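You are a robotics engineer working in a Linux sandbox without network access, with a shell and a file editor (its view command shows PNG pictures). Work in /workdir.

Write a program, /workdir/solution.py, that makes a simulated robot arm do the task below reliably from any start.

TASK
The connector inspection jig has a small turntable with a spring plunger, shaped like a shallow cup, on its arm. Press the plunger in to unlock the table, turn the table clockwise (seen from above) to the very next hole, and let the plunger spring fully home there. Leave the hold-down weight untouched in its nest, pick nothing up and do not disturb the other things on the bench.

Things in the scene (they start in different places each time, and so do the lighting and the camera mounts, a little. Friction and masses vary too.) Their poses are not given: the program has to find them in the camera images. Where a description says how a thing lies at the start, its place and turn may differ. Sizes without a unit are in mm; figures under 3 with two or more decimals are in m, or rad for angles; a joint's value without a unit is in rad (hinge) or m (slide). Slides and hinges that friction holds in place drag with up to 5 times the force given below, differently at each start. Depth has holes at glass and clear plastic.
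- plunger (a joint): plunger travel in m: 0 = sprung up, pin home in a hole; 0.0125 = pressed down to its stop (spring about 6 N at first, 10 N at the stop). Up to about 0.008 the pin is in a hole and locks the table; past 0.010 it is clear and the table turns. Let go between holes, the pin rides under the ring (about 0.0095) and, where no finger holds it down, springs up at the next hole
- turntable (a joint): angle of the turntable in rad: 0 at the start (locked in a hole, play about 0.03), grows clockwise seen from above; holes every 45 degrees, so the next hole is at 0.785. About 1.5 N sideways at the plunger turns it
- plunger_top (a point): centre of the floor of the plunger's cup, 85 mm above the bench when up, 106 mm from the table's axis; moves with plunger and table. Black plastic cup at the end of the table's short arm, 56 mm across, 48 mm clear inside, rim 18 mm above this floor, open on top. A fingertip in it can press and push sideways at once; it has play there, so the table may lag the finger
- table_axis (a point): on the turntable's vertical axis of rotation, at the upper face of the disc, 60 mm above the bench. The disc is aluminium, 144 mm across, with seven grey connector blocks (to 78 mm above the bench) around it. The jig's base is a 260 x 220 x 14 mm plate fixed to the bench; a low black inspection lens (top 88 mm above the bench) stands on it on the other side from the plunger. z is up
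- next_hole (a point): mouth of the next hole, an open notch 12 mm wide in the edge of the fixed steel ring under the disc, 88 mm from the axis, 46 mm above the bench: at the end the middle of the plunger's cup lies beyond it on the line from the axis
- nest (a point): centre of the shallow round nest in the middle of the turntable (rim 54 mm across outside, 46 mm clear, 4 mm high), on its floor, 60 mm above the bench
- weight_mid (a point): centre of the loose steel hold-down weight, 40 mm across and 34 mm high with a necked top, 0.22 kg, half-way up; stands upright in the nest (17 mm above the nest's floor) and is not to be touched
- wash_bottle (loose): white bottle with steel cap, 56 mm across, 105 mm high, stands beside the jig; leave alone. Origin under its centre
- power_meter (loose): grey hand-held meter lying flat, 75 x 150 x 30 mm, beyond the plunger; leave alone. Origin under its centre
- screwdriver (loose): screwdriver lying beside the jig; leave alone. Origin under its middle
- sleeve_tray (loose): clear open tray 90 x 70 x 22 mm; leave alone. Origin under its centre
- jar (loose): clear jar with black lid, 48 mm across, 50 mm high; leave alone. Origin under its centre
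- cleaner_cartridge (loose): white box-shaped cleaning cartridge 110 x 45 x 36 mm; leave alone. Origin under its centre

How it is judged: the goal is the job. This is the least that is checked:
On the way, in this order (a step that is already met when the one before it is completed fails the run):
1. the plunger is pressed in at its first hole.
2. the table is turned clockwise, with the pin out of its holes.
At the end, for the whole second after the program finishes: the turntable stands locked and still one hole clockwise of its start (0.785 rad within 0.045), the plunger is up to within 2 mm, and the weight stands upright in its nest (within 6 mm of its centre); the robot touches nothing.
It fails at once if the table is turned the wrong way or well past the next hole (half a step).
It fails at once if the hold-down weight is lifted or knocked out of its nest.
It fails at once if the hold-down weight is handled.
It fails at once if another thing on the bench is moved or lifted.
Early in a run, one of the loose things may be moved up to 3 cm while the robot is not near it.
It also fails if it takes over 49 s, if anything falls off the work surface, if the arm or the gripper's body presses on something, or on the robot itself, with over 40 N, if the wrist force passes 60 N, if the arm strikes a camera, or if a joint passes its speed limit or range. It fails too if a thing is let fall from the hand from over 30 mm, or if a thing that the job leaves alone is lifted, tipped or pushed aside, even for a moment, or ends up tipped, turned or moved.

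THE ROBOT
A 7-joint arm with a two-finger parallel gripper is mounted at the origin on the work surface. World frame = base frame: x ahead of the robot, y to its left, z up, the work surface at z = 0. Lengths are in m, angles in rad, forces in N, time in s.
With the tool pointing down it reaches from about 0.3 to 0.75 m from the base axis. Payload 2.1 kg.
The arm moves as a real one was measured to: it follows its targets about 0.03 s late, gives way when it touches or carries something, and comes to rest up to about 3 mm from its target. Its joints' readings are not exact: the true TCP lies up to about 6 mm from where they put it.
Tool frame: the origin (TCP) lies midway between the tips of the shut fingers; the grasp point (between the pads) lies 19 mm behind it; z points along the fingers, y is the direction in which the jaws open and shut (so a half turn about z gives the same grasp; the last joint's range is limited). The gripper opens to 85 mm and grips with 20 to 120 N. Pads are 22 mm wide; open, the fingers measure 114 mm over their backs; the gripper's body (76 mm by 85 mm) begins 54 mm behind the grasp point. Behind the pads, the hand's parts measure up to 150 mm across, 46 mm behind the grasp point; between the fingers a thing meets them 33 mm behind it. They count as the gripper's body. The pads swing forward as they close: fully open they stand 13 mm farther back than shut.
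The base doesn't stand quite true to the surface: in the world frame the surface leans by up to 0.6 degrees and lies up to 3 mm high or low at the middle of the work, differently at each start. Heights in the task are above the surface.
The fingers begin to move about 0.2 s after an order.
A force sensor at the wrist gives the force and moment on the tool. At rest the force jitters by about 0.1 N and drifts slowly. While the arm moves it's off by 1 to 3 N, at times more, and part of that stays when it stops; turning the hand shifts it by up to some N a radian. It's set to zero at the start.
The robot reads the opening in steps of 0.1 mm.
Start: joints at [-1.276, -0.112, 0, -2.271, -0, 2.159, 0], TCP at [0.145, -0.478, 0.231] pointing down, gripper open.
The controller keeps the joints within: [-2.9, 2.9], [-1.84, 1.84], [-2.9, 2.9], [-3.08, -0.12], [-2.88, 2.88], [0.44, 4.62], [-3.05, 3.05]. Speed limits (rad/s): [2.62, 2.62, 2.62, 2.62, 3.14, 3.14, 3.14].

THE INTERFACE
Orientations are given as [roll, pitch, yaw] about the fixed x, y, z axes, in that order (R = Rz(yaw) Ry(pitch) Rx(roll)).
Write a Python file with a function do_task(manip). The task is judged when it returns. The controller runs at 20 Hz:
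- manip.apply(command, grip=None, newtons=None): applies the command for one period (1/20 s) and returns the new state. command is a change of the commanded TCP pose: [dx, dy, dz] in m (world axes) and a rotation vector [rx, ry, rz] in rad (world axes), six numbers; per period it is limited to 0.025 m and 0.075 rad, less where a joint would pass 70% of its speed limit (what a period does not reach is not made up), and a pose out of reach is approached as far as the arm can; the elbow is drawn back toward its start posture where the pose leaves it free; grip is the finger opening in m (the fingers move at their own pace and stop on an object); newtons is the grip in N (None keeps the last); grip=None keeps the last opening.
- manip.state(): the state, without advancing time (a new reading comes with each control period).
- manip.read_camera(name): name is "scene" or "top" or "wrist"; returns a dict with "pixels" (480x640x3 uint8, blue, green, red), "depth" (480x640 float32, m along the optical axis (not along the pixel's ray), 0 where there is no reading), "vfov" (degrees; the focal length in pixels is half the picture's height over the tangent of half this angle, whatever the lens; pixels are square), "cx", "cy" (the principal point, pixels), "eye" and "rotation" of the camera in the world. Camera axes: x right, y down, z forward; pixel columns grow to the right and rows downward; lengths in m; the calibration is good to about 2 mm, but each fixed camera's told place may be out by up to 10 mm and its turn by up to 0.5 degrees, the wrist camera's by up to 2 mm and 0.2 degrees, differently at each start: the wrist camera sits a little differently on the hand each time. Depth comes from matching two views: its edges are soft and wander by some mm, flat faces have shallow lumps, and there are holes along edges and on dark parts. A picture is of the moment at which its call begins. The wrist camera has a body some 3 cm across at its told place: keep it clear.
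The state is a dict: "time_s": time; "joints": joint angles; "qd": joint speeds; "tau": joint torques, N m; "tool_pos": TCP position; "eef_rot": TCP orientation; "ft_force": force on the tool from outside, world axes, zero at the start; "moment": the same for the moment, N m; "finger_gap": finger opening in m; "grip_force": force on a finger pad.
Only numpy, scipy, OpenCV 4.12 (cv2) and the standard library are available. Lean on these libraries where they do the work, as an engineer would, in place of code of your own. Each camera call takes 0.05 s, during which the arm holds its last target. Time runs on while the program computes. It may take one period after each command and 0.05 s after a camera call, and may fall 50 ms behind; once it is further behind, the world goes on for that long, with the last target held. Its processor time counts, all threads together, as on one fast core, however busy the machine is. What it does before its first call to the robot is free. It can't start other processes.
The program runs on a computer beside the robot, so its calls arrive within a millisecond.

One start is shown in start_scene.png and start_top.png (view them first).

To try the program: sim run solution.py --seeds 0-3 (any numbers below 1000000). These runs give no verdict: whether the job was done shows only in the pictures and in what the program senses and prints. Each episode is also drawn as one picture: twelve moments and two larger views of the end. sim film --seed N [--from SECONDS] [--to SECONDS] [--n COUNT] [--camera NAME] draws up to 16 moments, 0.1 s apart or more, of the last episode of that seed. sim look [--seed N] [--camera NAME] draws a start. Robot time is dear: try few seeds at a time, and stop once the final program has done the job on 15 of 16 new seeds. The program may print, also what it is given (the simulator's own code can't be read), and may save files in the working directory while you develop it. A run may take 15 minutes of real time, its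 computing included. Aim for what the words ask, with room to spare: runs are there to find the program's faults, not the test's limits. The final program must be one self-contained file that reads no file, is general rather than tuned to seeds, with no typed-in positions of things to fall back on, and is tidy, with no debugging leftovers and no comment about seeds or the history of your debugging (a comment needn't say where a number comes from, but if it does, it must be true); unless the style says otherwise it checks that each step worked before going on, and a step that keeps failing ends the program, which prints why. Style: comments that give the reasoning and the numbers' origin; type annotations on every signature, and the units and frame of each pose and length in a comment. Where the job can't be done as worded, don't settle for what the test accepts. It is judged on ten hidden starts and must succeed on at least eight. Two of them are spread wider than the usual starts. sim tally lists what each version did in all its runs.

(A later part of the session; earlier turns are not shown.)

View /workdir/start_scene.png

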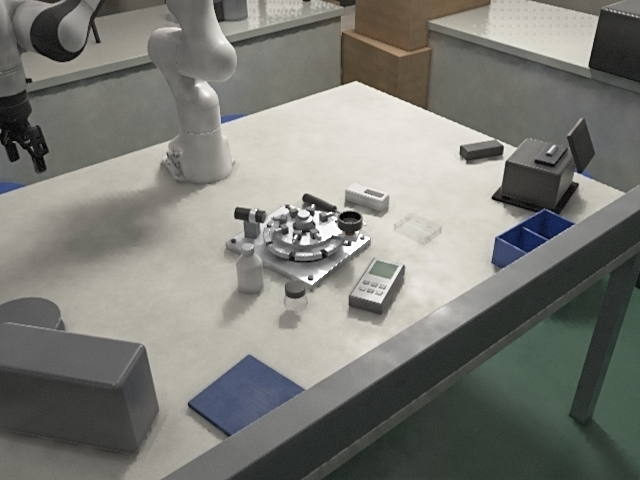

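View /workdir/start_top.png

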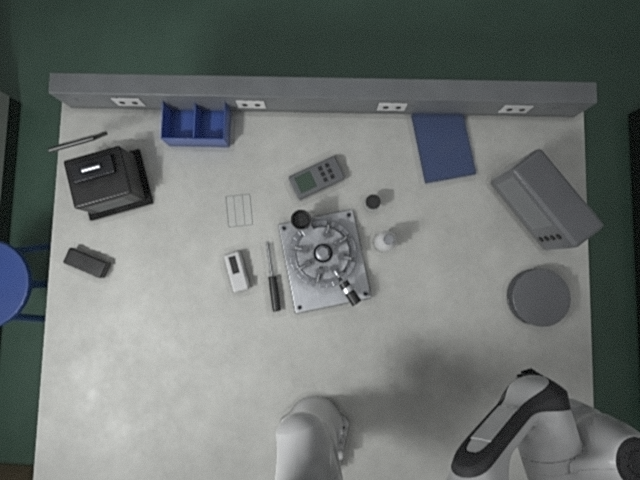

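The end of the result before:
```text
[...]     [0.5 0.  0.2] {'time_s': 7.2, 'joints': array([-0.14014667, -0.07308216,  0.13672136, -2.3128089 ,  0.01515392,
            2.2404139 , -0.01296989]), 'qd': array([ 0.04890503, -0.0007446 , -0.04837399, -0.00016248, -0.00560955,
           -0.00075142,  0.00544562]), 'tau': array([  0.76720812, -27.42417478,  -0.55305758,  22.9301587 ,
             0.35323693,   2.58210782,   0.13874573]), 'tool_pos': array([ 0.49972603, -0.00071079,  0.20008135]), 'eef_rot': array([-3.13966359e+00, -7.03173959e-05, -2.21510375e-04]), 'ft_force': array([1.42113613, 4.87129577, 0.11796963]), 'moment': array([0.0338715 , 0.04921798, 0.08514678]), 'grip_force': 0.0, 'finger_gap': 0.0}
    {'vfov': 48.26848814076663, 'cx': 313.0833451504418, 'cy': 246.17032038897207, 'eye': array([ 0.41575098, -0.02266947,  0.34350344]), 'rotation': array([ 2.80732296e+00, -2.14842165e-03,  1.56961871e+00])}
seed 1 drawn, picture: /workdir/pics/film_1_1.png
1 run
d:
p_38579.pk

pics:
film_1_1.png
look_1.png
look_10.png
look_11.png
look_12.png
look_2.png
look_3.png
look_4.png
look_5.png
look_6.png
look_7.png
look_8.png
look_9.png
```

```bash
cd /workdir; cat > v.py <<'E'
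import pickle,cv2,numpy as np,sys
from scipy.spatial.transform import Rotation as R
def cloud(c):
    f=240/np.tan(np.radians(c['vfov'])/2); v,u=np.mgrid[:480,:640]; d=c['depth']
    P=np.dstack([(u-c['cx'])/f*d,(v-c['cy'])/f*d,d])@R.from_euler('xyz',c['rotation']).as_matrix().T+c['eye']
    P[d==0]=np.nan; return P
def hm(c):
    z=cloud(c)[...,2]; im=cv2.applyColorMap(np.clip(np.nan_to_num(z+0.01)/0.125*255,0,255).astype('u1'),cv2.COLORMAP_TURBO); im[np.isnan(z)]=0; return im
if __name__=='__main__':
    o=pickle.load(open(sys.argv[1],'rb'))
    z=lambda i:cv2.resize(i[150:330,180:420],(640,480),interpolation=cv2.INTER_NEAREST)
    cv2.imwrite('m.png',np.vstack([np.hstack([z(o['top']['pixels']),o['w1']['pixels'],o['w2']['pixels']]),np.hstack([z(hm(o['top'])),hm(o['w1']),hm(o['w2'])])]))
E
python3 v.py d/p_38579.pk
```

View /workdir/m.png

View /workdir/pics/film_1_1.png

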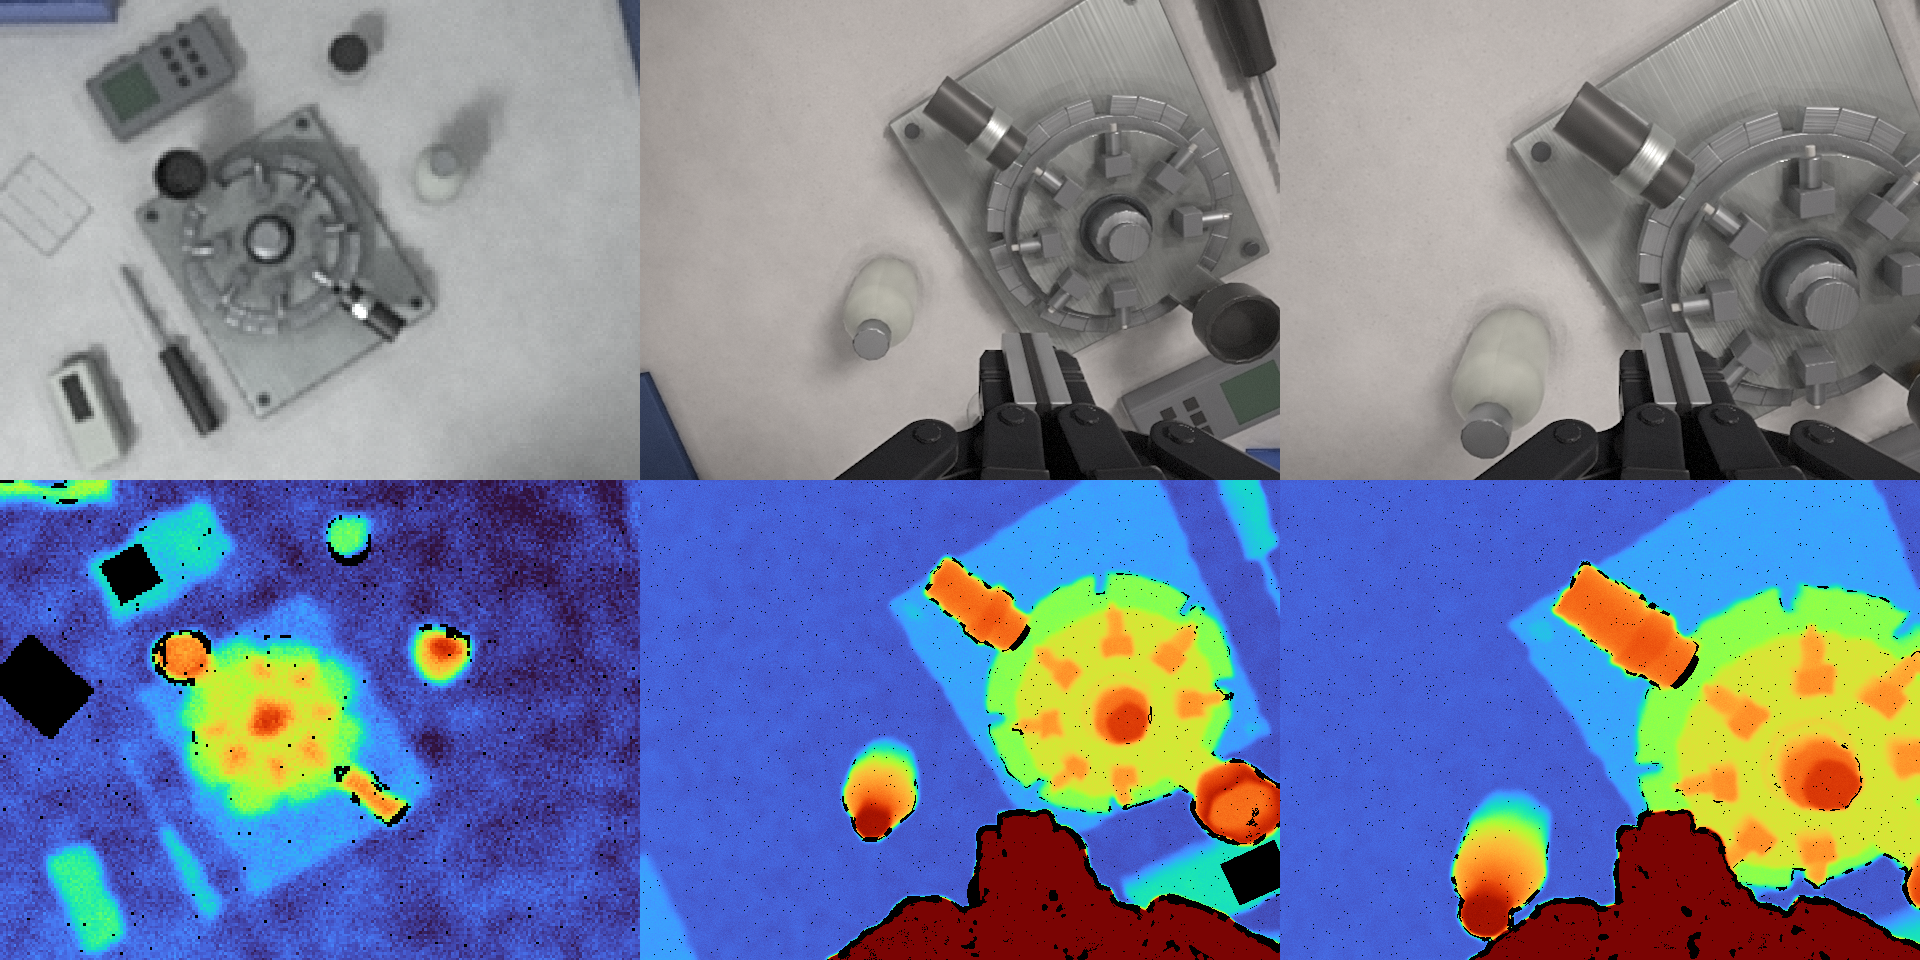

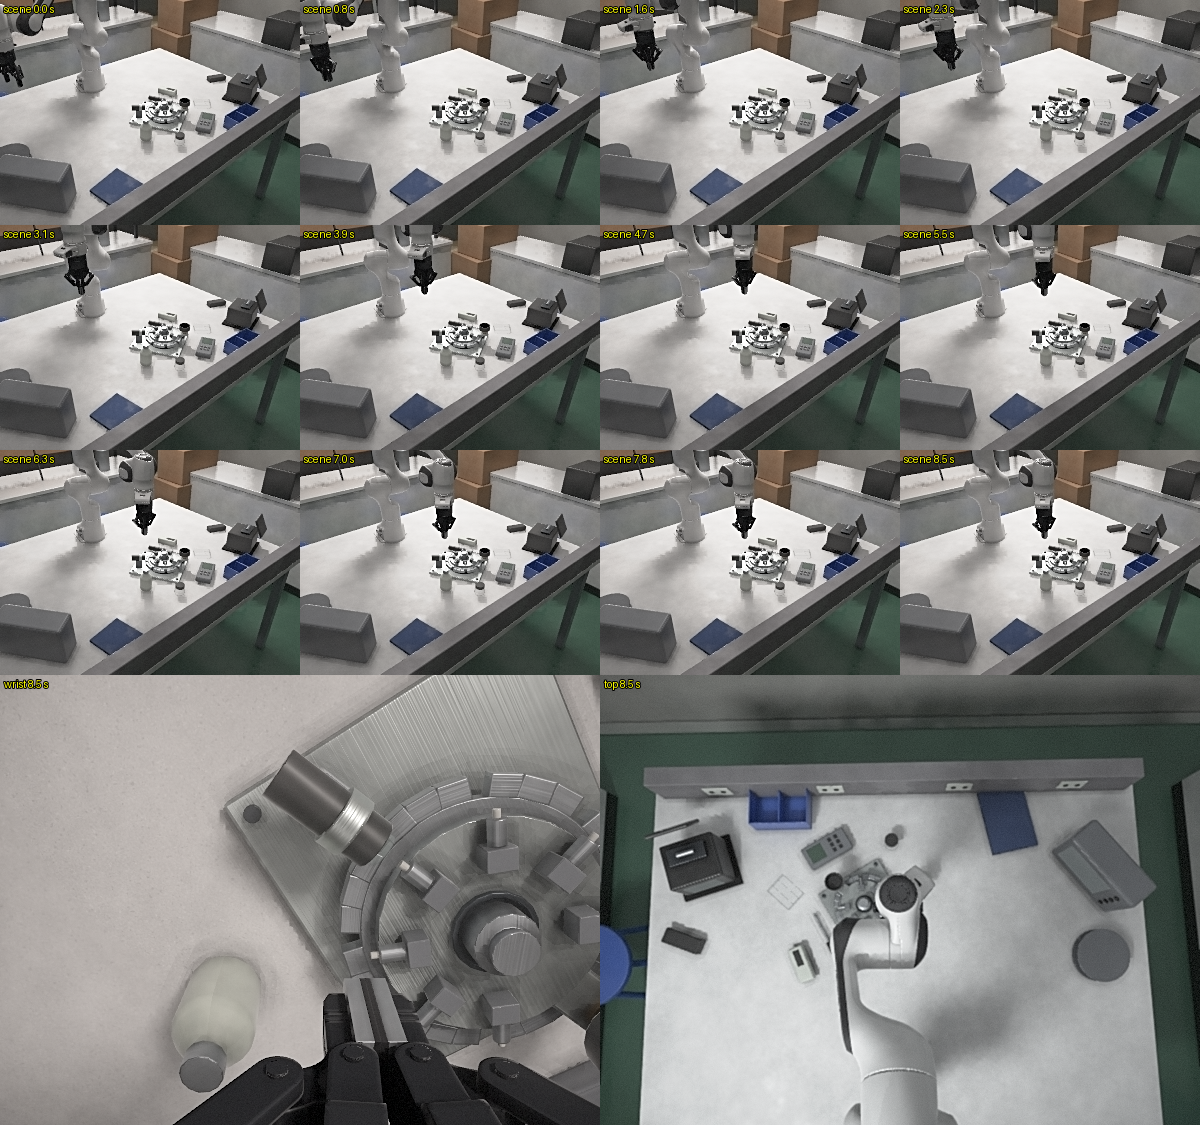

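```bash
cd /workdir; cat > t.py <<'E'
from v import *
o=pickle.load(open('d/p_38579.pk','rb'))
def ortho(c,img,ctr,half,step,z):
    f=240/np.tan(np.radians(c['vfov'])/2)
    g=np.arange(-half,half,step); X,Y=np.meshgrid(ctr[0]+g,ctr[1]+g)
    P=(np.dstack([X,Y,np.full_like(X,z)])-c['eye'])@R.from_euler('xyz',c['rotation']).as_matrix()
    return cv2.remap(img,(P[...,0]/P[...,2]*f+c['cx']).astype('f4'),(P[...,1]/P[...,2]*f+c['cy']).astype('f4'),cv2.INTER_NEAREST)
c=o['w1']; P=cloud(c); print(P[235,480],P[320,600],P[200,100],P[130,520],P[110,490],P[285,590])
P=cloud(o['top']); print(P[297,540],P[300,400],P[240,290])
ims=[ortho(c,i,(0.52,0.1),.15,.0005,z) for z in (.06,.103) for i in (c['pixels'],hm(c))]
P=cloud(o['w2']); 
s=o['s2']; F=P[(P[...,2]>0.15)]-s['tool_pos']
for z in np.arange(-0.004,0.04,0.004):
    k=F[(F[:,2]>z)&(F[:,2]<z+.004)]
    if len(k): print(round(z,3),len(k),np.percentile(k[:,0],[2,50,98]).round(4),np.percentile(k[:,1],[1,99]).round(4))
cv2.imwrite('m.png',np.vstack([np.hstack(ims[:2]+[cv2.resize(hm(o['top']),(800,600))]),np.hstack(ims[2:]+[cv2.resize(o['w2']['pixels'][300:,250:490],(800,600))])]))
E
python3 t.py
```

View /workdir/m.png

```text
[0.52814519 0.0912452  0.09739277] [0.5973217  0.18966471 0.08815892] [ 0.52662277 -0.2011338   0.00547564] [0.46373159 0.12775768 0.04984721] [0.44967772 0.10474826 0.04910626] [0.56820611 0.17621512 0.09048308]
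[ 0.35048208 -0.59702756  0.03848273] [ 0.34820204 -0.2184272   0.00611266] [0.51911011 0.08561351 0.0665847 ]
-0.004 77 [-0.0053 -0.0023  0.0301] [-0.0441  0.0227]
0.0 97 [-0.0074 -0.0019  0.0193] [-0.014   0.0218]
0.004 225 [-0.009  -0.0067  0.0221] [-0.0311  0.0509]
0.008 502 [-0.0095 -0.0084  0.0194] [-0.0161  0.0388]
0.012 697 [-0.0096 -0.0059  0.0162] [-0.0144  0.0377]
0.016 791 [-0.0098 -0.0078  0.006 ] [-0.0143  0.0157]
0.02 831 [-0.0094 -0.0079  0.01  ] [-0.0167  0.0291]
0.024 841 [-0.0094 -0.0073  0.0083] [-0.0208  0.0374]
0.028 920 [-0.0097 -0.0077  0.0047] [-0.0177  0.0298]
0.032 910 [-0.0098 -0.0086  0.0033] [-0.0331  0.0372]
0.036 1051 [-0.0095 -0.008   0.0024] [-0.0329  0.0427]
```

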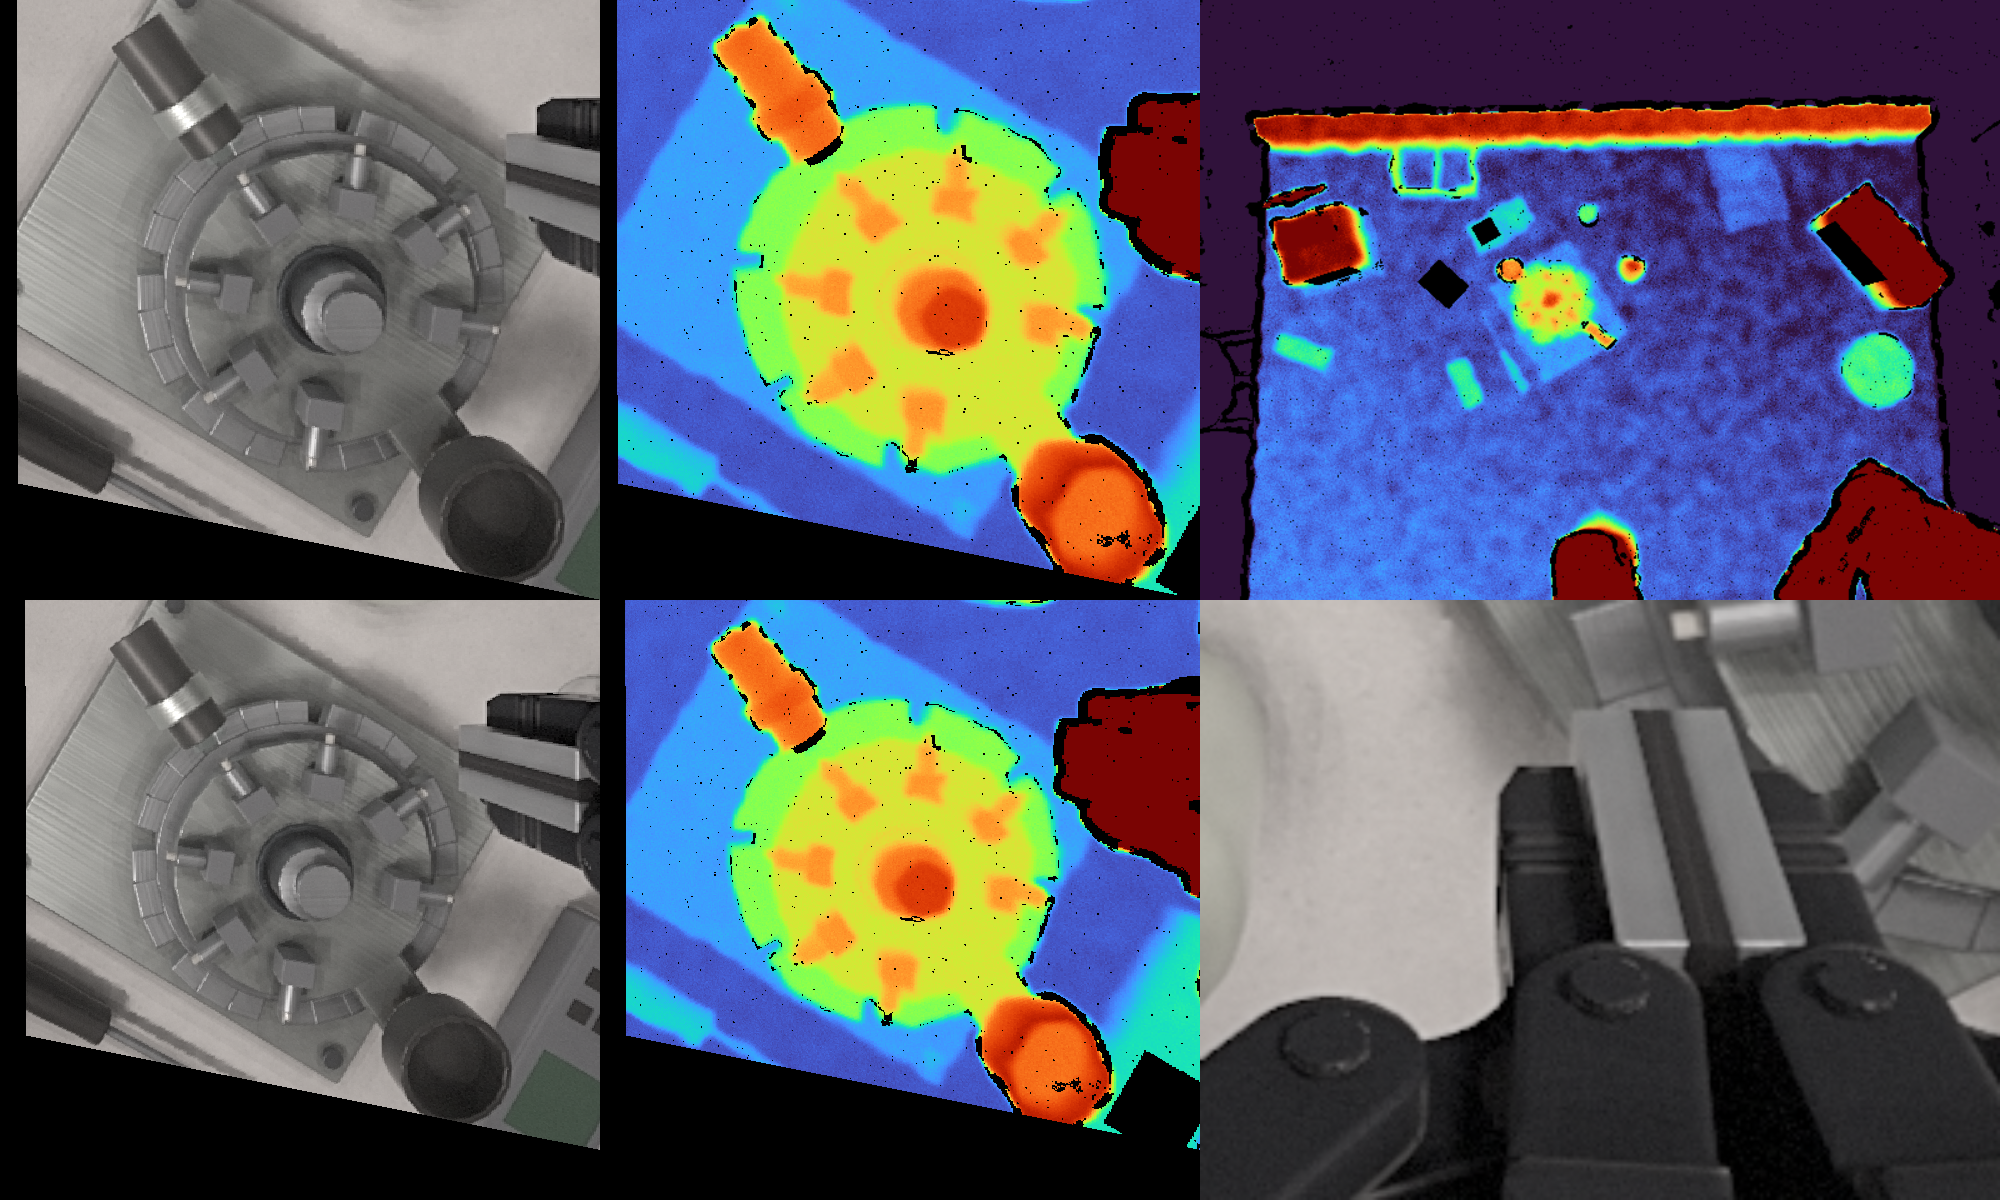

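```bash
cd /workdir; cat > solution.py <<'E'
"""Index the inspection jig's turntable one hole clockwise.

The top camera finds the jig roughly and the wrist camera measures it finely. The shut
fingertips press the plunger to its stop and carry it round the table's axis. The table can lag
the finger, so its angle is measured before letting go, and again afterwards together with the
plunger's height.

Lengths are in m, angles in rad, forces in N, times in s. Points are in the world frame unless a
comment says otherwise. A bearing is an angle about world z, counter-clockwise from world x, so
a clockwise turn lowers it.
"""
from dataclasses import dataclass
from typing import Any, Callable, Iterator

import cv2
import numpy as np
from scipy.optimize import least_squares
from scipy.spatial.transform import Rotation

# The jig, from the task's description. Heights are above the bench, with the plunger up.
PLATE_TOP = 0.014
RING_TOP = 0.046
DISC_TOP = 0.060
CUP_FLOOR = 0.085
CUP_RIM = CUP_FLOOR + 0.018
DISC_RADIUS = 0.072
NOTCH_RADIUS = 0.088
ARM_LENGTH = 0.106      # table's axis to the cup's centre
CUP_OUTER = 0.028       # radius
CUP_INNER = 0.024       # radius
STROKE = 0.0125         # plunger travel to its stop
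PIN_CLEAR = 0.010       # plunger travel past which the table turns
STEP = np.pi / 4        # between holes

PERIOD = 0.05
LOOK_HEIGHT = 0.125     # TCP above the disc; the fingers then hide none of the cup from the camera
ENTRY_HEIGHT = 0.050    # TCP above the disc; 7 mm over the cup's rim


class StepFailed(Exception):
    """A step did not work; the message says why."""


def heading(bearing: float) -> np.ndarray:
    """Horizontal unit vector (x, y) of a bearing."""
    return np.array([np.cos(bearing), np.sin(bearing)])


def wrap(angle: float) -> float:
    """The same angle within -pi..pi."""
    return float((angle + np.pi) % (2 * np.pi) - np.pi)


# ---------------------------------------------------------------------------------- perception

class View:
    """One depth picture, as world points."""

    def __init__(self, shot: dict[str, Any]) -> None:
        depth = shot["depth"]
        self.eye = np.asarray(shot["eye"])
        self.axes = Rotation.from_euler("xyz", shot["rotation"]).as_matrix()
        self.focal = depth.shape[0] / 2 / np.tan(np.radians(shot["vfov"]) / 2)
        self.principal = np.array([shot["cx"], shot["cy"]])
        rows, cols = np.indices(depth.shape)
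        rays = np.dstack([(cols - shot["cx"]) / self.focal, (rows - shot["cy"]) / self.focal,
                          np.ones(depth.shape)])
        cloud = (rays * depth[..., None]) @ self.axes.T + self.eye
        self.z = np.where(depth > 0, cloud[..., 2], np.nan).astype(np.float32)  # per pixel
        self.points = cloud[depth > 0]

    def z_seen_through(self, xy: np.ndarray, level: float) -> np.ndarray:
        """World z seen along the rays through a grid of points xy at z = level; NaN if none.

        Whatever really lies at that level appears at its true place and size in the result.
        """
        local = (np.dstack([xy, np.full(xy.shape[:2], level)]) - self.eye) @ self.axes
        pixels = local[..., :2] / local[..., 2:] * self.focal + self.principal
        return cv2.remap(self.z, pixels.astype(np.float32), None, cv2.INTER_NEAREST,
                         borderValue=np.nan)

    def around(self, centre: np.ndarray, inner: float, outer: float) -> np.ndarray:
        """The points whose horizontal distance from centre (x, y) is between two radii."""
        distance = np.hypot(self.points[:, 0] - centre[0], self.points[:, 1] - centre[1])
        return self.points[(distance >= inner) & (distance < outer)]


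@dataclass
class Jig:
    """The jig as one picture shows it."""
    axis: np.ndarray    # (x, y) of the table's axis
    disc_z: float       # world z of the disc's upper face
    bearing: float      # of the cup from the axis

    def cup(self, height: float, turn: float = 0.0) -> np.ndarray:
        """The point `height` above the disc over the cup, after a further clockwise turn."""
        return np.r_[self.axis + ARM_LENGTH * heading(self.bearing - turn), self.disc_z + height]


def grid(centre: np.ndarray, half: float, pitch: float) -> np.ndarray:
    """Square grid of points (x, y), reaching `half` to each side of centre."""
    count = round(half / pitch)
    offsets = np.arange(-count, count + 1) * pitch
    return np.dstack(np.meshgrid(offsets, offsets)) + centre


def find_jig(view: View) -> Jig:
    """Search the top camera's picture for the jig's stepped, round shape, then for its cup."""
    pitch = 0.004
    xy = grid(np.zeros(2), 0.9, pitch)
    reach = np.linalg.norm(xy, axis=2)
    # Only where the arm can work, pointing down.
    workable = (reach > 0.25) & (reach < 0.78) & (xy[..., 0] > 0.1)
    z = view.z_seen_through(xy, DISC_TOP)
    # The bench is the commonest level; holes and the floor beyond its edge count as bench.
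    bench = float(np.median(z[workable & (np.abs(z) < 0.03)]))
    height = np.clip(np.nan_to_num(z - bench), 0.0, 0.12)

    radius = np.linalg.norm(grid(np.zeros(2), 0.12, pitch), axis=2)
    # Weight (34 mm high, 40 across), disc, ring, base plate.
    model = np.select([radius < 0.02, radius < DISC_RADIUS, radius < NOTCH_RADIUS + 0.004],
                      [DISC_TOP + 0.034, DISC_TOP, RING_TOP], PLATE_TOP).astype(np.float32)
    used = (radius < 0.12).astype(np.float32)
    cost = cv2.matchTemplate(height, model, cv2.TM_SQDIFF, mask=used) / used.sum()
    inside = (slice(len(model) // 2, -(len(model) // 2)),) * 2
    cost[~workable[inside]] = np.inf
    best = np.unravel_index(np.argmin(cost), cost.shape)
    misfit = float(np.sqrt(cost[best]))
    if misfit > 0.025:
        raise StepFailed(f"no jig in the top picture (best fit {misfit * 1e3:.0f} mm rms)")
    axis = xy[inside][best]

    # The lens is as high as the cup and as far out, but too narrow to fill the cup's outline.
    # Both are black, so a hole in the depth counts as part of them.
    patch = grid(np.zeros(2), CUP_OUTER, 0.002).reshape(-1, 2)
    patch = patch[np.linalg.norm(patch, axis=1) < CUP_OUTER]
    bearings = np.radians(np.arange(-180.0, 180.0))
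    centres = axis + ARM_LENGTH * heading(bearings).T
    seen = view.z_seen_through(centres[:, None] + patch, bench + CUP_FLOOR) - bench
    filled = np.mean(np.isnan(seen) | (seen > DISC_TOP + 0.005), axis=1)
    if filled.max() < 0.7:
        raise StepFailed("no cup beside the turntable in the top picture")
    return Jig(axis, bench + DISC_TOP, float(bearings[np.argmax(filled)]))


def fit_circle(xy: np.ndarray, radius: float, guess: np.ndarray, what: str) -> np.ndarray:
    """Centre (x, y) of the circle of known radius through points that include strays."""
    def residuals(centre: np.ndarray) -> np.ndarray:
        return np.linalg.norm(xy - centre, axis=1) - radius

    if len(xy) < 100:
        raise StepFailed(f"the wrist camera does not see the {what}")
    xy = xy[::1 + len(xy) // 2000]
    centre = guess
    for scale in (0.006, 0.002):    # wide to capture the circle, then narrow to shed the strays
        centre = least_squares(residuals, centre, loss="cauchy", f_scale=scale).x
    if np.mean(np.abs(residuals(centre)) < 0.004) < 0.5:
        raise StepFailed(f"what the wrist camera sees does not fit the {what}")
    return centre


def measure_disc(view: View, guess: Jig) -> tuple[np.ndarray, float]:
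    """The axis (x, y) and the world z of the disc's face, from a wrist picture."""
    levels = view.around(guess.axis, 0.028, DISC_RADIUS)[:, 2]
    levels = levels[np.abs(levels - guess.disc_z) < 0.02]
    if len(levels) < 1000:
        raise StepFailed("the wrist camera does not see the disc")
    disc_z = float(np.median(levels))
    disc_z = float(np.median(levels[np.abs(levels - disc_z) < 0.004]))

    # Depth edges are soft, so the disc's edge is taken half-way down the step to the ring.
    xy = grid(guess.axis, 0.11, 0.0005)
    z = view.z_seen_through(xy, disc_z) - disc_z
    half_step = (DISC_TOP - RING_TOP) / 2
    face = np.abs(z) < half_step
    ring = (z <= -half_step) & (z > -3 * half_step)
    kernel = np.ones((3, 3), np.uint8)
    edge = cv2.dilate(face.astype(np.uint8), kernel) & cv2.dilate(ring.astype(np.uint8), kernel)
    return fit_circle(xy[edge > 0], DISC_RADIUS, guess.axis, "disc's edge"), disc_z


def measure_jig(view: View, guess: Jig, travel: float = 0.0) -> tuple[Jig, np.ndarray]:
    """Refine a guess from a wrist picture; also returns the cup's centre (x, y) as seen.

    Axis and cup come from the same picture, so an error in the camera's place does not enter
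    the bearing. `travel` is how far the plunger is known to be pressed.
    """
    axis, disc_z = measure_disc(view, guess)
    cup = axis + ARM_LENGTH * heading(guess.bearing)
    floor_z = disc_z + CUP_FLOOR - DISC_TOP - travel
    for inner, outer in ((0.0, 0.045), (0.020, 0.034)):
        wall = view.around(cup, inner, outer)
        wall = wall[(wall[:, 2] > floor_z + 0.005) & (wall[:, 2] < floor_z + 0.021)]
        cup = fit_circle(wall[:, :2], (CUP_INNER + CUP_OUTER) / 2, cup, "cup")
    arm = cup - axis
    if abs(np.linalg.norm(arm) - ARM_LENGTH) > 0.006:
        raise StepFailed(f"the cup seems {np.linalg.norm(arm) * 1e3:.0f} mm from the axis")
    bearing = guess.bearing + wrap(np.arctan2(arm[1], arm[0]) - guess.bearing)
    return Jig(axis, disc_z, bearing), cup


def plunger_travel(view: View, jig: Jig) -> float:
    """How far the plunger is down, from the height of the cup's floor over the disc."""
    floor = view.around(jig.cup(0.0)[:2], 0.0, 0.018)[:, 2]
    if len(floor) < 50:
        raise StepFailed("the wrist camera does not see the cup's floor")
    return jig.disc_z + CUP_FLOOR - DISC_TOP - float(np.median(floor))


# -------------------------------------------------------------------------------------- motion

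class Arm:
    """Keeps the commanded pose, since the controller takes only changes of it."""

    def __init__(self, manip: Any) -> None:
        self.manip = manip
        self.state = manip.state()
        self.target = np.array(self.state["tool_pos"])
        self.attitude = Rotation.from_euler("xyz", self.state["eef_rot"])
        self.yaw = float(self.state["eef_rot"][2])

    @property
    def position(self) -> np.ndarray:
        return np.asarray(self.state["tool_pos"])

    @property
    def force(self) -> np.ndarray:
        return np.asarray(self.state["ft_force"])

    def step(self, target: np.ndarray, yaw: float) -> None:
        attitude = Rotation.from_euler("xyz", [np.pi, 0.0, yaw])
        command = np.r_[target - self.target, (attitude * self.attitude.inv()).as_rotvec()]
        self.state = self.manip.apply(command, grip=0.0)
        self.target, self.attitude, self.yaw = np.array(target), attitude, yaw

    def hold(self, seconds: float) -> np.ndarray:
        forces = []
        for _ in range(round(seconds / PERIOD)):
            self.step(self.target, self.yaw)
            forces.append(self.force)
        return np.mean(forces, axis=0)

    def move(self, goal: np.ndarray, yaw: float, speed: float) -> None:
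        start, start_yaw = self.target, self.yaw
        seconds = max(np.linalg.norm(goal - start) / speed, abs(yaw - start_yaw) / 0.7, 0.4)
        for share in ease(seconds):
            self.step(start + share * (goal - start), start_yaw + share * (yaw - start_yaw))

    def look(self) -> View:
        self.hold(0.3)
        return View(self.manip.read_camera("wrist"))


def ease(seconds: float) -> np.ndarray:
    t = np.linspace(0.0, 1.0, int(np.ceil(seconds / PERIOD)) + 1)[1:]
    return t * t * (3 - 2 * t)


def do_task(manip: Any) -> None:
    arm = Arm(manip)
    jig = find_jig(View(manip.read_camera("top")))
    print(jig)
    arm.move(arm.target + [0, 0, 0.05], arm.yaw, 0.15)
    arm.move(jig.cup(LOOK_HEIGHT + 0.05), jig.bearing, 0.25)
    jig, cup = measure_jig(arm.look(), jig); print(jig, cup)
    arm.move(jig.cup(LOOK_HEIGHT), jig.bearing, 0.1)
    v = arm.look()
    jig, cup = measure_jig(v, jig); print(jig, cup, plunger_travel(v, jig))
    arm.move(jig.cup(ENTRY_HEIGHT), jig.bearing, 0.1)
    arm.move(jig.cup(0.032), jig.bearing, 0.03)
    zero = arm.hold(0.4)
    for i in range(80):
        arm.step(arm.target - [0, 0, 0.0005], arm.yaw)
        if (arm.force - zero)[2] > 18: break
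    j0, cup = measure_jig(arm.look(), jig, STROKE); print(j0, cup)
    h = arm.target[2] - jig.disc_z
    for s in ease(3.0):
        arm.step(jig.cup(h, s * STEP), jig.bearing - s * STEP)
    j1, cup = measure_jig(arm.look(), Jig(jig.axis, jig.disc_z, jig.bearing - STEP), STROKE); print(j1, cup, j0.bearing - j1.bearing)
    arm.move(jig.cup(ENTRY_HEIGHT, STEP), arm.yaw, 0.02)
    arm.move(jig.cup(LOOK_HEIGHT, STEP), arm.yaw, 0.1)
    v = arm.look()
    j2, cup = measure_jig(v, j1); print(j2, cup, jig.bearing - j2.bearing, plunger_travel(v, j2))
E
cat > rec.txt <<'E'

import pickle as _pk
_inner = do_task
class _Rec:
    def __init__(s, m): s.m=m; s.log=[]; s.shots=[]; s.t=None
    def state(s): return s.m.state()
    def apply(s, c, **k):
        st=s.m.apply(c, **k); s.log.append((np.array(c), st)); return st
    def read_camera(s, n):
        c=s.m.read_camera(n); s.shots.append((n, c, len(s.log))); return c
def do_task(m):
    r=_Rec(m); p0=m.state()['tool_pos']
    try: _inner(r)
    finally:
        k=int(r.shots[0][1]['pixels'].sum()%100000); print('rec',k)
        _pk.dump((p0,r.log,r.shots),open('d/r_%d.pk'%k,'wb'))
E
python3 - <<'E'
import pickle,time
from solution import *
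o=pickle.load(open('d/p_38579.pk','rb'))
t=time.time(); j=find_jig(View(o['top'])); print(j,time.time()-t)
t=time.time();v=View(o['w1']); j,c=measure_jig(v,j); print(j,c,plunger_travel(v,j),time.time()-t)
E
```

```text
Jig(axis=array([0.516, 0.108]), disc_z=0.06093125738203525, bearing=0.9075712110370514) 0.08739233016967773
Jig(axis=array([0.53331415, 0.09745897]), disc_z=0.06276453110102015, bearing=0.9383267456245307) [0.59602432 0.18302293] 0.0004595899724086361 0.0661325454711914
```

```bash
cd /workdir; cat solution.py rec.txt > dev.py; sim run dev.py --seeds 1
cat > show.py <<'E'
from v import *
p0,log,shots=pickle.load(open(sys.argv[1],'rb'))
tg=p0+np.cumsum([c[:3] for c,s in log],0)
np.set_printoptions(precision=1,suppress=True,linewidth=200)
if len(sys.argv)>2:
  for t,(c,s) in list(zip(tg,log))[::int(sys.argv[2])]:
    if t[2]<0.105: print('%.2f'%s['time_s'],t*1e3,(s['tool_pos']-t)*1e3,s['ft_force'],'%.3f'%s['eef_rot'][2], s['finger_gap'])
w=[c for n,c,i in shots if n=='wrist'][-5:]
cv2.imwrite('m.png',cv2.resize(np.vstack([np.hstack([c['pixels'] for c in w]),np.hstack([hm(c) for c in w])]),None,fx=.62,fy=.62,interpolation=cv2.INTER_AREA))
E
python3 show.py $(ls -t d/r_* | head -1) 2
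```

View /workdir/m.png

```text
seed 1: ran (18.45 s, 0.05 s of it while the program computed)
  peaks (forces smoothed over 0.04 s; joint_speed as a share of its limit): {'wrist_N': 21.38, 'joint_speed': 0.25}
  printed:
    Jig(axis=array([0.516, 0.108]), disc_z=0.06093125738203525, bearing=0.9075712110370514)
    Jig(axis=array([0.53515607, 0.10152247]), disc_z=0.06340854793609291, bearing=0.9389033961147369) [0.59675282 0.18566897]
    Jig(axis=array([0.5347012 , 0.10149115]), disc_z=0.06330915199538101, bearing=0.9347429972664566) [0.59671406 0.18547079] -0.13318913162779916
    Jig(axis=array([0.53364124, 0.10164145]), disc_z=0.06311102173893401, bearing=0.9295916722319385) [0.59612888 0.18535815]
    Jig(axis=array([0.53401496, 0.09945253]), disc_z=0.06294599891194749, bearing=0.20121927137063234) [0.6361834  0.12029282] 0.7283724008613062
    Jig(axis=array([0.5349436 , 0.09896794]), disc_z=0.06306235342866484, bearing=0.20664107602470827) [0.63737912 0.12044185] 0.7281019212417483 -0.13737310021335403
    rec 38579
seed 1 drawn, picture: /workdir/pics/film_2_1.png
1 run
6.15 [597.7 186.8 103.3] [-0.2 -1.6  2.5] [-1.2  7.8  0.2] 0.933 0.0
6.25 [597.7 186.8  99.4] [-0.1 -1.6  1. ] [-1.3  8.   0.3] 0.933 0.0
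6.35 [597.7 186.8  96.5] [ 0.2 -1.6  0.4] [-1.6  7.4 -0.5] 0.933 0.0
6.45 [597.7 186.8  95.3] [ 0.2 -1.6  0.3] [-1.2  7.5 -0.2] 0.933 0.0
6.55 [597.7 186.8  95.3] [ 0.2 -1.4  0.1] [-1.2  7.7  0.1] 0.933 0.0
6.65 [597.7 186.8  95.3] [ 0.2 -1.4 -0. ] [-1.2  7.6  0.2] 0.933 0.0
6.75 [597.7 186.8  95.3] [ 0.3 -1.5 -0.1] [-1.2  7.6  0.2] 0.933 0.0
6.85 [597.7 186.8  95.3] [ 0.3 -1.5 -0.2] [-1.2  7.6  0.2] 0.933 0.0
6.95 [597.7 186.8  94.3] [ 0.3 -1.5  0.7] [-1.3  7.7  0.2] 0.933 0.0
7.05 [597.7 186.8  93.3] [ 0.2 -1.6  1.4] [-1.   7.5  0.1] 0.933 0.0
7.15 [597.7 186.8  92.3] [ 0.1 -1.6  1.3] [-1.4  7.9  0.3] 0.933 0.0
7.25 [597.7 186.8  91.3] [ 0.1 -1.5  0.9] [-1.4  7.4 -0. ] 0.933 0.0
7.35 [597.7 186.8  90.3] [ 0.1 -1.6  0.9] [-1.7  7.3  0.2] 0.933 0.0
7.45 [597.7 186.8  89.3] [ 0.1 -1.5  1.1] [-1.3  7.5  0.4] 0.933 0.0
7.55 [597.7 186.8  88.3] [ 0.1 -1.5  1.1] [-1.5  7.3  0.2] 0.933 0.0
7.65 [597.7 186.8  87.3] [ 0.1 -1.6  1. ] [-1.3  7.2  0.2] 0.933 0.0
7.75 [597.7 186.8  86.3] [ 0.2 -1.5  1.7] [-2.  7.  3.] 0.933 0.0
7.85 [597.7 186.8  85.3] [ 0.2 -1.5  2.7] [-2.3  7.3  4.4] 0.933 0.0
7.95 [597.7 186.8  84.3] [ 0.2 -1.5  3.6] [-2.4  7.1  5.5] 0.933 0.0
8.05 [597.7 186.8  83.3] [ 0.2 -1.5  4.2] [-2.6  7.4  5.6] 0.933 0.0
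8.15 [597.7 186.8  82.3] [ 0.2 -1.5  4.1] [-2.4  7.   6.1] 0.933 0.0
8.25 [597.7 186.8  81.3] [ 0.2 -1.5  4. ] [-3.   7.2  6.1] 0.933 0.0
8.35 [597.7 186.8  80.3] [ 0.2 -1.5  4.3] [-3.   7.   6.5] 0.933 0.0
8.45 [597.7 186.8  79.3] [ 0.2 -1.5  4.6] [-2.7  7.2  6.6] 0.933 0.0
8.55 [597.7 186.8  78.3] [ 0.2 -1.5  4.6] [-3.1  7.3  7.1] 0.933 0.0
8.65 [597.7 186.8  77.3] [ 0.2 -1.5  4.7] [-3.2  7.1  7.3] 0.933 0.0
8.75 [597.7 186.8  76.3] [ 0.1 -1.5  4.8] [-3.   7.   7.6] 0.933 0.0
8.85 [597.7 186.8  75.3] [ 0.1 -1.5  5. ] [-3.2  6.9  7.9] 0.933 0.0
8.95 [597.7 186.8  74.3] [ 0.1 -1.5  5.1] [-3.4  7.   8. ] 0.933 0.0
9.05 [597.7 186.8  73.3] [ 0.1 -1.5  5.3] [-3.1  6.9  8.2] 0.933 0.0
9.15 [597.7 186.8  72.3] [ 0.1 -1.5  5.4] [-3.3  6.9  8.9] 0.933 0.0
9.25 [597.7 186.8  71.3] [ 0.1 -1.4  5.6] [-3.2  7.1  9.1] 0.933 0.0
9.35 [597.7 186.8  70.3] [ 0.1 -1.4  5.7] [-3.7  6.8  9.3] 0.933 0.0
9.45 [597.7 186.8  69.3] [ 0.2 -1.4  5.9] [-5.   6.5 14.1] 0.933 0.0
9.55 [597.7 186.8  68.3] [ 0.1 -1.4  6.9] [-5.   6.5 12.9] 0.933 0.0
9.65 [597.7 186.8  67.3] [ 0.1 -1.4  7.8] [-4.9  6.4 14. ] 0.933 0.0
9.75 [597.7 186.8  66.3] [ 0.1 -1.5  8.8] [-5.2  6.4 15.9] 0.933 0.0
9.85 [597.7 186.8  65.3] [ 0.1 -1.4  9.7] [-5.9  6.2 17.7] 0.933 0.0
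9.95 [597.7 186.8  64.8] [ 0.1 -1.5 10.2] [-6.2  6.1 18.7] 0.933 0.0
10.05 [597.7 186.8  64.8] [ 0.1 -1.5 10.2] [-6.2  6.2 19. ] 0.933 0.0
10.15 [597.7 186.8  64.8] [ 0.  -1.4 10.2] [-6.2  6.1 19.1] 0.933 0.0
10.30 [597.7 186.7  64.8] [ 0.  -1.4 10.2] [-6.3  6.1 19.4] 0.933 0.0
10.40 [598.2 186.4  64.8] [-0.4 -1.1 10.2] [-6.5  6.7 19.6] 0.931 0.0
10.50 [599.  185.8  64.8] [-1.2 -0.6 10.2] [-6.3  7.3 18.8] 0.923 0.0
10.60 [600.2 184.9  64.8] [-1.6 -0.3 10.2] [-6.   7.2 18.8] 0.910 0.0
10.70 [601.7 183.7  64.8] [-1.3 -0.5 10.2] [-7.1  6.8 19.6] 0.892 0.0
10.80 [603.4 182.2  64.8] [-1.3 -0.5 10.2] [-7.4  7.6 19.3] 0.871 0.0
10.90 [605.4 180.4  64.8] [-1.5 -0.4 10.2] [-7.   7.3 19.8] 0.846 0.0
11.00 [607.6 178.4  64.8] [-1.6 -0.3 10.2] [-7.   6.4 19.5] 0.819 0.0
11.10 [610.  176.1  64.8] [-1.7 -0.3 10.2] [-7.2  6.9 19.6] 0.789 0.0
11.20 [612.4 173.6  64.8] [-1.8 -0.2 10.1] [-7.1  7.1 19.7] 0.756 0.0
11.30 [614.8 170.9  64.8] [-1.9 -0.1 10.1] [-7.2  7.5 19.4] 0.721 0.0
11.40 [617.3 167.9  64.8] [-2.   0.  10.1] [-6.5  6.9 18.5] 0.685 0.0
11.50 [619.8 164.7  64.8] [-2.1  0.2 10.1] [-7.   6.9 18.9] 0.648 0.0
11.60 [622.1 161.4  64.8] [-2.2  0.4 10.1] [-7.7  7.3 19.2] 0.609 0.0
11.70 [624.4 157.9  64.8] [-2.3  0.5 10. ] [-7.3  7.2 18.6] 0.570 0.0
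11.80 [626.6 154.4  64.8] [-2.4  0.7 10. ] [-6.6  7.6 19.2] 0.531 0.0
11.90 [628.6 150.8  64.8] [-2.4  1.  10. ] [-7.   7.8 20.2] 0.492 0.0
12.00 [630.4 147.1  64.8] [-2.5  1.3 10. ] [-6.   6.7 18.8] 0.453 -0.0
12.10 [632.  143.5  64.8] [-2.5  1.5 10. ] [-5.8  8.3 18.1] 0.416 -0.0
12.20 [633.5 139.9  64.8] [-2.5  1.7 10. ] [-6.8  8.1 19.8] 0.379 -0.0
12.30 [634.8 136.4  64.8] [-2.5  1.8 10. ] [-6.   7.8 19.4] 0.344 -0.0
12.40 [635.9 133.1  64.8] [-2.4  1.9 10. ] [-6.2  7.5 19.8] 0.310 -0.0
12.50 [636.8 130.   64.8] [-2.4  2.1  9.9] [-6.7  8.1 19.9] 0.279 -0.0
12.60 [637.6 127.1  64.8] [-2.4  2.2 10. ] [-6.2  8.4 19.3] 0.251 -0.0
12.70 [638.2 124.5  64.8] [-2.3  2.2 10. ] [-6.4  8.1 20. ] 0.225 -0.0
12.80 [638.6 122.2  64.8] [-2.2  2.3  9.9] [-5.7  8.1 18.9] 0.203 -0.0
12.90 [639.  120.4  64.8] [-2.2  2.3  9.9] [-4.9  8.4 18.9] 0.184 -0.0
13.00 [639.3 118.9  64.8] [-2.1  2.2  9.9] [-5.6  7.6 19.3] 0.169 -0.0
13.10 [639.4 117.9  64.8] [-2.1  2.   9.9] [-5.7  8.5 18.8] 0.158 -0.0
13.20 [639.5 117.3  64.8] [-2.   1.9  9.9] [-5.8  8.1 19.1] 0.152 -0.0
13.30 [639.5 117.3  64.8] [-2.   1.9  9.9] [-6.   8.  19.7] 0.150 -0.0
13.40 [639.5 117.3  64.8] [-2.   1.9  9.9] [-6.1  7.8 19.8] 0.150 -0.0
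13.50 [639.5 117.3  64.8] [-2.   1.9  9.9] [-6.2  7.7 20. ] 0.150 -0.0
13.65 [639.5 117.3  64.9] [-2.   1.8  9.9] [-6.2  7.7 20.1] 0.150 -0.0
13.75 [639.5 117.3  65.3] [-2.   1.9  9.4] [-6.2  7.7 19.5] 0.150 -0.0
13.85 [639.5 117.3  66.2] [-1.9  1.8  8.6] [-5.9  7.9 17.9] 0.150 -0.0
13.95 [639.5 117.3  67.5] [-1.9  1.9  7.4] [-5.7  7.9 16.2] 0.150 -0.0
14.05 [639.5 117.3  69.1] [-1.9  1.9  5.8] [-5.   8.1 13.6] 0.150 -0.0
14.15 [639.5 117.3  71. ] [-1.8  1.9  4.1] [-4.1  8.2 10.2] 0.150 -0.0
14.25 [639.5 117.3  73.2] [-1.8  1.9  2.3] [-4.   8.   9.2] 0.150 -0.0
14.35 [639.5 117.3  75.7] [-1.8  1.9  2.1] [-4.   7.9  8.3] 0.150 -0.0
14.45 [639.5 117.3  78.3] [-0.6 -0.6  0.4] [ 0.7  6.1 -0.3] 0.149 0.0
14.55 [639.5 117.3  81. ] [ 0.2 -2.2 -2. ] [ 1.1  5.3 -0.5] 0.147 0.0
14.65 [639.5 117.3  83.9] [ 1.1 -1.  -2.3] [ 1.4  5.4 -0.1] 0.149 0.0
14.75 [639.5 117.3  86.8] [ 0.6 -0.3 -1.6] [ 1.5  5.5 -0.4] 0.149 0.0
14.85 [639.5 117.3  89.8] [ 0.6 -0.8 -1.1] [1.2 5.6 0.6] 0.149 0.0
14.95 [639.5 117.3  92.8] [ 0.7 -1.2 -1.5] [ 1.   5.1 -0.3] 0.149 0.0
15.05 [639.5 117.3  95.7] [ 0.7 -0.9 -1.8] [ 1.2  5.6 -0.2] 0.149 0.0
15.15 [639.5 117.3  98.5] [ 0.7 -0.7 -1.5] [ 1.1  5.1 -0.2] 0.149 0.0
15.25 [639.5 117.3 101.2] [ 0.6 -0.8 -1.3] [ 1.2  5.6 -0.4] 0.149 0.0
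15.35 [639.5 117.3 103.7] [ 0.6 -0.9 -1.4] [ 1.6  5.2 -0. ] 0.149 0.0
```

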